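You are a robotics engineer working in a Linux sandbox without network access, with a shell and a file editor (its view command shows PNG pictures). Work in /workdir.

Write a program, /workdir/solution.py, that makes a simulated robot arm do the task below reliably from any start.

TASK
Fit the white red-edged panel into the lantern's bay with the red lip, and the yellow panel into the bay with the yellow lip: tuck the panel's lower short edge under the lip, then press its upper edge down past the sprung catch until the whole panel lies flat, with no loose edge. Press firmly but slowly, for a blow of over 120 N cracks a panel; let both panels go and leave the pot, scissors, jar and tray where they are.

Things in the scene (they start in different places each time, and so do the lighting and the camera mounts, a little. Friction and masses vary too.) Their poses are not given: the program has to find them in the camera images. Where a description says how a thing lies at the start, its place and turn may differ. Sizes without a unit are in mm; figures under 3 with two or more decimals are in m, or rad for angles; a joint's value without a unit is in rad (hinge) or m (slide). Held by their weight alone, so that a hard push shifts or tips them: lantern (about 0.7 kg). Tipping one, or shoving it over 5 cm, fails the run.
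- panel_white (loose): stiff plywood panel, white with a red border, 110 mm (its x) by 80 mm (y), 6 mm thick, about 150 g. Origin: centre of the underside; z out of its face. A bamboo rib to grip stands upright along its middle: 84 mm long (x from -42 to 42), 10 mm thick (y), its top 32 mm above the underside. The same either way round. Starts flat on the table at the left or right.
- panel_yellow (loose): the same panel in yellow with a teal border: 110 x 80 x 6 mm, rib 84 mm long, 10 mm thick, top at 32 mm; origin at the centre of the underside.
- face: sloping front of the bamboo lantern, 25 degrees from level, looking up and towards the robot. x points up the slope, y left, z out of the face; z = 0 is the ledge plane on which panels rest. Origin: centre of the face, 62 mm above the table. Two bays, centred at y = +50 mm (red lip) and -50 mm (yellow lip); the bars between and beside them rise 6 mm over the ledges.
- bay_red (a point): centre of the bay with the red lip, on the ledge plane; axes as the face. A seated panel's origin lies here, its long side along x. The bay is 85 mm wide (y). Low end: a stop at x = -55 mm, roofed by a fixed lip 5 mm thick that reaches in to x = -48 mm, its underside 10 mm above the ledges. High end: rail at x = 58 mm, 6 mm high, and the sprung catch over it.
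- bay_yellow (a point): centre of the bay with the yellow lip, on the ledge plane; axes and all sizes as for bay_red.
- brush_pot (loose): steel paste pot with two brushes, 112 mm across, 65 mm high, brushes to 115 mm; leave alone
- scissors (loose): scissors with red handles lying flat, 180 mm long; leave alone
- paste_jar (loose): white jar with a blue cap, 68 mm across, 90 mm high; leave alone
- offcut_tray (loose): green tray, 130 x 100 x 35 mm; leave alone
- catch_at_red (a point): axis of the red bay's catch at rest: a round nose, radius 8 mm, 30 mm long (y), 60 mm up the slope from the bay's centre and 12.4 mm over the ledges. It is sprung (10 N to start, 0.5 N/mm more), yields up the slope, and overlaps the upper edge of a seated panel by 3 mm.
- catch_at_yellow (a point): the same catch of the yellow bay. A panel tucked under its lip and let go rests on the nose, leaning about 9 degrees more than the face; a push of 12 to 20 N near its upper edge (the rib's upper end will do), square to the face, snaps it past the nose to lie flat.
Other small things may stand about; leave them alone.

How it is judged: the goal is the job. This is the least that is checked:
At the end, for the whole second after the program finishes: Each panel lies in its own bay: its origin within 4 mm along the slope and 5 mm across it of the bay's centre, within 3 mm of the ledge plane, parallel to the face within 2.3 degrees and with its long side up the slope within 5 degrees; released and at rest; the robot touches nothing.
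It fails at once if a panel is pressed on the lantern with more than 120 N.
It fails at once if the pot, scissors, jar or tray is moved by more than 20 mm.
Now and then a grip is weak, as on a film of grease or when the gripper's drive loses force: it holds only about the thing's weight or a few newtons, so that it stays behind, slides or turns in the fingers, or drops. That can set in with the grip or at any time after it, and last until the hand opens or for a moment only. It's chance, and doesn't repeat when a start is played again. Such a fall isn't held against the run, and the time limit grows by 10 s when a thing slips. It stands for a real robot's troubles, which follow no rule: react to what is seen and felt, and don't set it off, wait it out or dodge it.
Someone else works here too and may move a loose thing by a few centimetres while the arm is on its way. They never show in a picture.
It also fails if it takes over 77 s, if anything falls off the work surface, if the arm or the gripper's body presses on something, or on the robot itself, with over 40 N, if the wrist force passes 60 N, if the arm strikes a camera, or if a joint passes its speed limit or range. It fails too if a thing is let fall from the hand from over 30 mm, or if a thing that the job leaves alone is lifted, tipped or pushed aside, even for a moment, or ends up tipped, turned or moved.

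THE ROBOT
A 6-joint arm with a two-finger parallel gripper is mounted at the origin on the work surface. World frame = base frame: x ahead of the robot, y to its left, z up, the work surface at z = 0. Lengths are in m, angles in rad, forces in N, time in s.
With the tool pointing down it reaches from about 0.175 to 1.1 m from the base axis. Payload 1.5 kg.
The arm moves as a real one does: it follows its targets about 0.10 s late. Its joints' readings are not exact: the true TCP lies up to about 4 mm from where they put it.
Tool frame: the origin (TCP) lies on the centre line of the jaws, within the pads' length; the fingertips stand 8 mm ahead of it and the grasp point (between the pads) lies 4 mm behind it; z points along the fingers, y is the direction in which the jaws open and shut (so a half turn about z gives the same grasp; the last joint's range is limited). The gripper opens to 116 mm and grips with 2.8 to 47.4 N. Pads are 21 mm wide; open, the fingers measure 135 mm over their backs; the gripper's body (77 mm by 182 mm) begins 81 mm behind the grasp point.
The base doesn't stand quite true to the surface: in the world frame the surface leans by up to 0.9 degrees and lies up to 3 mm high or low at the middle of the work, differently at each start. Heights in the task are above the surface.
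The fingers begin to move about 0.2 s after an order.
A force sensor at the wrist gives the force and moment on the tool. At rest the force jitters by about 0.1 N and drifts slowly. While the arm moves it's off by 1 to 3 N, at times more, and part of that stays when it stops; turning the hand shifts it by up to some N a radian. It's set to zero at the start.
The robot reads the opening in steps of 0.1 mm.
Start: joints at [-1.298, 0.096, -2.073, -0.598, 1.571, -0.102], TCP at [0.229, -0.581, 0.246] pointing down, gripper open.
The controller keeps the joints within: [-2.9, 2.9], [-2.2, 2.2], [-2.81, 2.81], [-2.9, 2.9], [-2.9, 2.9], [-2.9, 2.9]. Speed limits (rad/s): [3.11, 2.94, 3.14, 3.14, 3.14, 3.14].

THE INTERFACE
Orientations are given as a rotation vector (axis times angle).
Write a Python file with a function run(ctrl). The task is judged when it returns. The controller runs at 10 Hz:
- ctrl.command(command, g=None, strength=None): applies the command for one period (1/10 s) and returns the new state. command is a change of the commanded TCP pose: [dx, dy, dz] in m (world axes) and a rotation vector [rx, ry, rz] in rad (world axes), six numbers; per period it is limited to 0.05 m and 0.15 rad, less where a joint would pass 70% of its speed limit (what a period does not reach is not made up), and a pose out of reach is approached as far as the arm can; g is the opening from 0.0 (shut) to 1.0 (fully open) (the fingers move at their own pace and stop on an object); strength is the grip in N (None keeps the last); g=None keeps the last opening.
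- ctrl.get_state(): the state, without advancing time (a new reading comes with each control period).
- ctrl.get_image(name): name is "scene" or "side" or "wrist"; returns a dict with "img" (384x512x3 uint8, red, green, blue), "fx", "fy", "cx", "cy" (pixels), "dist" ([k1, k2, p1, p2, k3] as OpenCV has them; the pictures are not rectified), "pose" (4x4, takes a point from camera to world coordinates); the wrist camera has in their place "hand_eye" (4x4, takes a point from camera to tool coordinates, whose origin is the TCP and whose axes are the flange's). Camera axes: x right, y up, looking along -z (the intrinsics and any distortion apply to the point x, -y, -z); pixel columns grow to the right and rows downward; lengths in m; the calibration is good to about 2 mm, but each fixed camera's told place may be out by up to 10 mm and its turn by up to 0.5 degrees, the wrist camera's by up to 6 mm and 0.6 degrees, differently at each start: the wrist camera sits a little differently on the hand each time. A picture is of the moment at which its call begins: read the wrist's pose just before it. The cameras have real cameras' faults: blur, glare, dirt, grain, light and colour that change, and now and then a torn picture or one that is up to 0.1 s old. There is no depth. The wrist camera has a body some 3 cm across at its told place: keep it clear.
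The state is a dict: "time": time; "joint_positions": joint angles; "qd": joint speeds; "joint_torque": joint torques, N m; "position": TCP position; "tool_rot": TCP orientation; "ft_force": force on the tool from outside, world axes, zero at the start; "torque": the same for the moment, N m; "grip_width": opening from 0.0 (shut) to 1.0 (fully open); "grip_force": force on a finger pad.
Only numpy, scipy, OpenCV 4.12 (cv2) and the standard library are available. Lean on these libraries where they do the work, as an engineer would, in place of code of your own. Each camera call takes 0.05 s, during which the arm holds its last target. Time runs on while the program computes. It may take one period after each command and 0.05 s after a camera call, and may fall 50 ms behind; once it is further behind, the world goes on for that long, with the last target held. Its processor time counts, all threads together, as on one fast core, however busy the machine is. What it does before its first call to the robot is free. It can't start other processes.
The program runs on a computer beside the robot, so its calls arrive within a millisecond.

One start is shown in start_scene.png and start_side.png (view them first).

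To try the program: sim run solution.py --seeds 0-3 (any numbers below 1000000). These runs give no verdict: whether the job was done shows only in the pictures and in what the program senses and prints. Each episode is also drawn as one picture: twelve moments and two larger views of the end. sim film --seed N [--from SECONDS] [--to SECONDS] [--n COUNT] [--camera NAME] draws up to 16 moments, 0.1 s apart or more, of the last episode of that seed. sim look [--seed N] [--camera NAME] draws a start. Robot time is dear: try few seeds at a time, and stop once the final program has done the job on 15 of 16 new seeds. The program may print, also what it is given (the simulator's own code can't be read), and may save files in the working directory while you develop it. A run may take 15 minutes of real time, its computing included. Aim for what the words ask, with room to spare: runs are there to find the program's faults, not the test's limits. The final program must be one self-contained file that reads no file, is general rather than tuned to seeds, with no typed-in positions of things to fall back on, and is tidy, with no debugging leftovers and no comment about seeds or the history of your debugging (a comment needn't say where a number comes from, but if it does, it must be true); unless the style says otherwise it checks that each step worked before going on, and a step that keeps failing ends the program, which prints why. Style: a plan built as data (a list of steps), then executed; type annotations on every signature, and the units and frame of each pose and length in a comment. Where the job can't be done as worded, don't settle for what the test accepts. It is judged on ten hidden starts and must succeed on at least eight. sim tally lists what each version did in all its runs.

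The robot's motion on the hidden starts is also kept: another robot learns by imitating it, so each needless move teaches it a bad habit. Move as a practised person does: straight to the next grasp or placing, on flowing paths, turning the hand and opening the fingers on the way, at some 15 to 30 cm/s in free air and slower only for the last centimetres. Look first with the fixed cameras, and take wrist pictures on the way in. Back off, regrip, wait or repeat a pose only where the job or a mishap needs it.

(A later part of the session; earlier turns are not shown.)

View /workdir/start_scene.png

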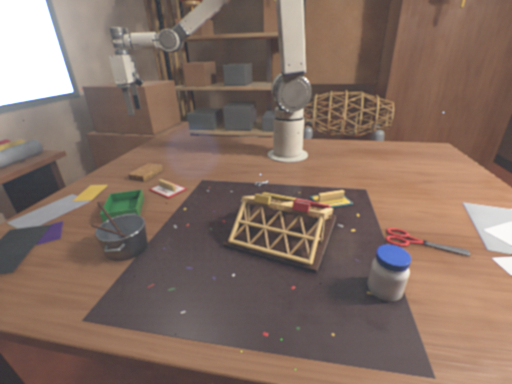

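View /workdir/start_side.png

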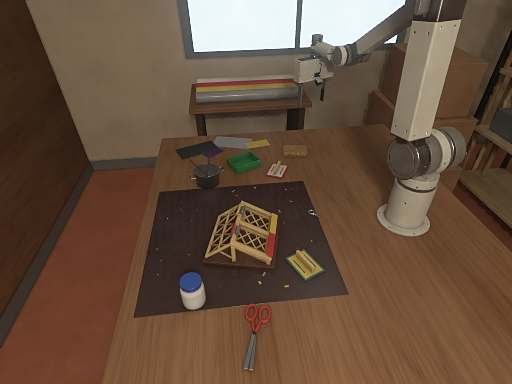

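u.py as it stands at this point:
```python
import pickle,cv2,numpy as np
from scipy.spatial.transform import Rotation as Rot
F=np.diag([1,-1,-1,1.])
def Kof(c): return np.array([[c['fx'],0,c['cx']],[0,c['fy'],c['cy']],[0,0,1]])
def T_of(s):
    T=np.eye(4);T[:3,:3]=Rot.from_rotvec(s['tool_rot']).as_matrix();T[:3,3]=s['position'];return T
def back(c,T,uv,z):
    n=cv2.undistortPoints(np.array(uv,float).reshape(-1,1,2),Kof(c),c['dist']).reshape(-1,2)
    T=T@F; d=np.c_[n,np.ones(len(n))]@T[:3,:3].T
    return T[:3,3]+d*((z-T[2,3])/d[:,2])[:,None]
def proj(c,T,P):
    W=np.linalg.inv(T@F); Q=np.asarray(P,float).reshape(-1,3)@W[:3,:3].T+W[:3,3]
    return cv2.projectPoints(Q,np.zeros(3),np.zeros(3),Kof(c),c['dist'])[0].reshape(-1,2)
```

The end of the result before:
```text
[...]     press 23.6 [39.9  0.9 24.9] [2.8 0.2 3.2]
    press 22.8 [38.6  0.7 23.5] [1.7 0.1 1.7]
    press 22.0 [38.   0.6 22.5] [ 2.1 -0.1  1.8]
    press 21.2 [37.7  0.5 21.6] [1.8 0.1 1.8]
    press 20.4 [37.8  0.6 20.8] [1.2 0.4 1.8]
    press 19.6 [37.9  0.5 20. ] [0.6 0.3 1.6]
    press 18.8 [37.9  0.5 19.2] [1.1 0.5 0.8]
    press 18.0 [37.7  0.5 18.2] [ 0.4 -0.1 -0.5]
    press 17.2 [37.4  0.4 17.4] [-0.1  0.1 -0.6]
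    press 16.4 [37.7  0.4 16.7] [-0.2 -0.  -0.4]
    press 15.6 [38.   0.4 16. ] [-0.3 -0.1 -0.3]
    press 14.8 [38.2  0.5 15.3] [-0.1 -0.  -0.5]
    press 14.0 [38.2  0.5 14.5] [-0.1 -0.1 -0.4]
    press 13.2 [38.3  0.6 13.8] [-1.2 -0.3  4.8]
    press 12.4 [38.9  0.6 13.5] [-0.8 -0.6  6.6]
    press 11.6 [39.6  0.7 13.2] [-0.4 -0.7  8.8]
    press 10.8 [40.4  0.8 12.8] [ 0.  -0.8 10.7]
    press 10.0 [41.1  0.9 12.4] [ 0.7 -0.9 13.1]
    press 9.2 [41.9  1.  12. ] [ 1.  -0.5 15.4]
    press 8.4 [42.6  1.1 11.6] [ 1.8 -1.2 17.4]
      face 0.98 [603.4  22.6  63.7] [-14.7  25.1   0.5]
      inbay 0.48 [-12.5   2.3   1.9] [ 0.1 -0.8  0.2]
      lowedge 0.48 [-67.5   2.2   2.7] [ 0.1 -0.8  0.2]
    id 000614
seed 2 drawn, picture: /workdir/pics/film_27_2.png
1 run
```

View /workdir/pics/film_27_2.png

```bash
cd /workdir; cat > shots.py <<'E'
from u import *
import sys
log,shots=pickle.load(open(f'd/run_{sys.argv[1]}.pkl','rb'))
t0,t1=(float(sys.argv[2]),float(sys.argv[3])) if len(sys.argv)>2 else (0.2,99)
ims=[cv2.putText(c['img'][...,::-1].copy(),f"{s['time']:.2f}",(5,20),0,.6,(0,255,0),2) for n,s,c in shots if t0<=s['time']<=t1][:16]
while len(ims)%4: ims.append(ims[0]*0)
cv2.imwrite('d/z.png',np.vstack([np.hstack(ims[i:i+4]) for i in range(0,len(ims),4)]))
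E
python shots.py 2
```

View /workdir/d/z.png

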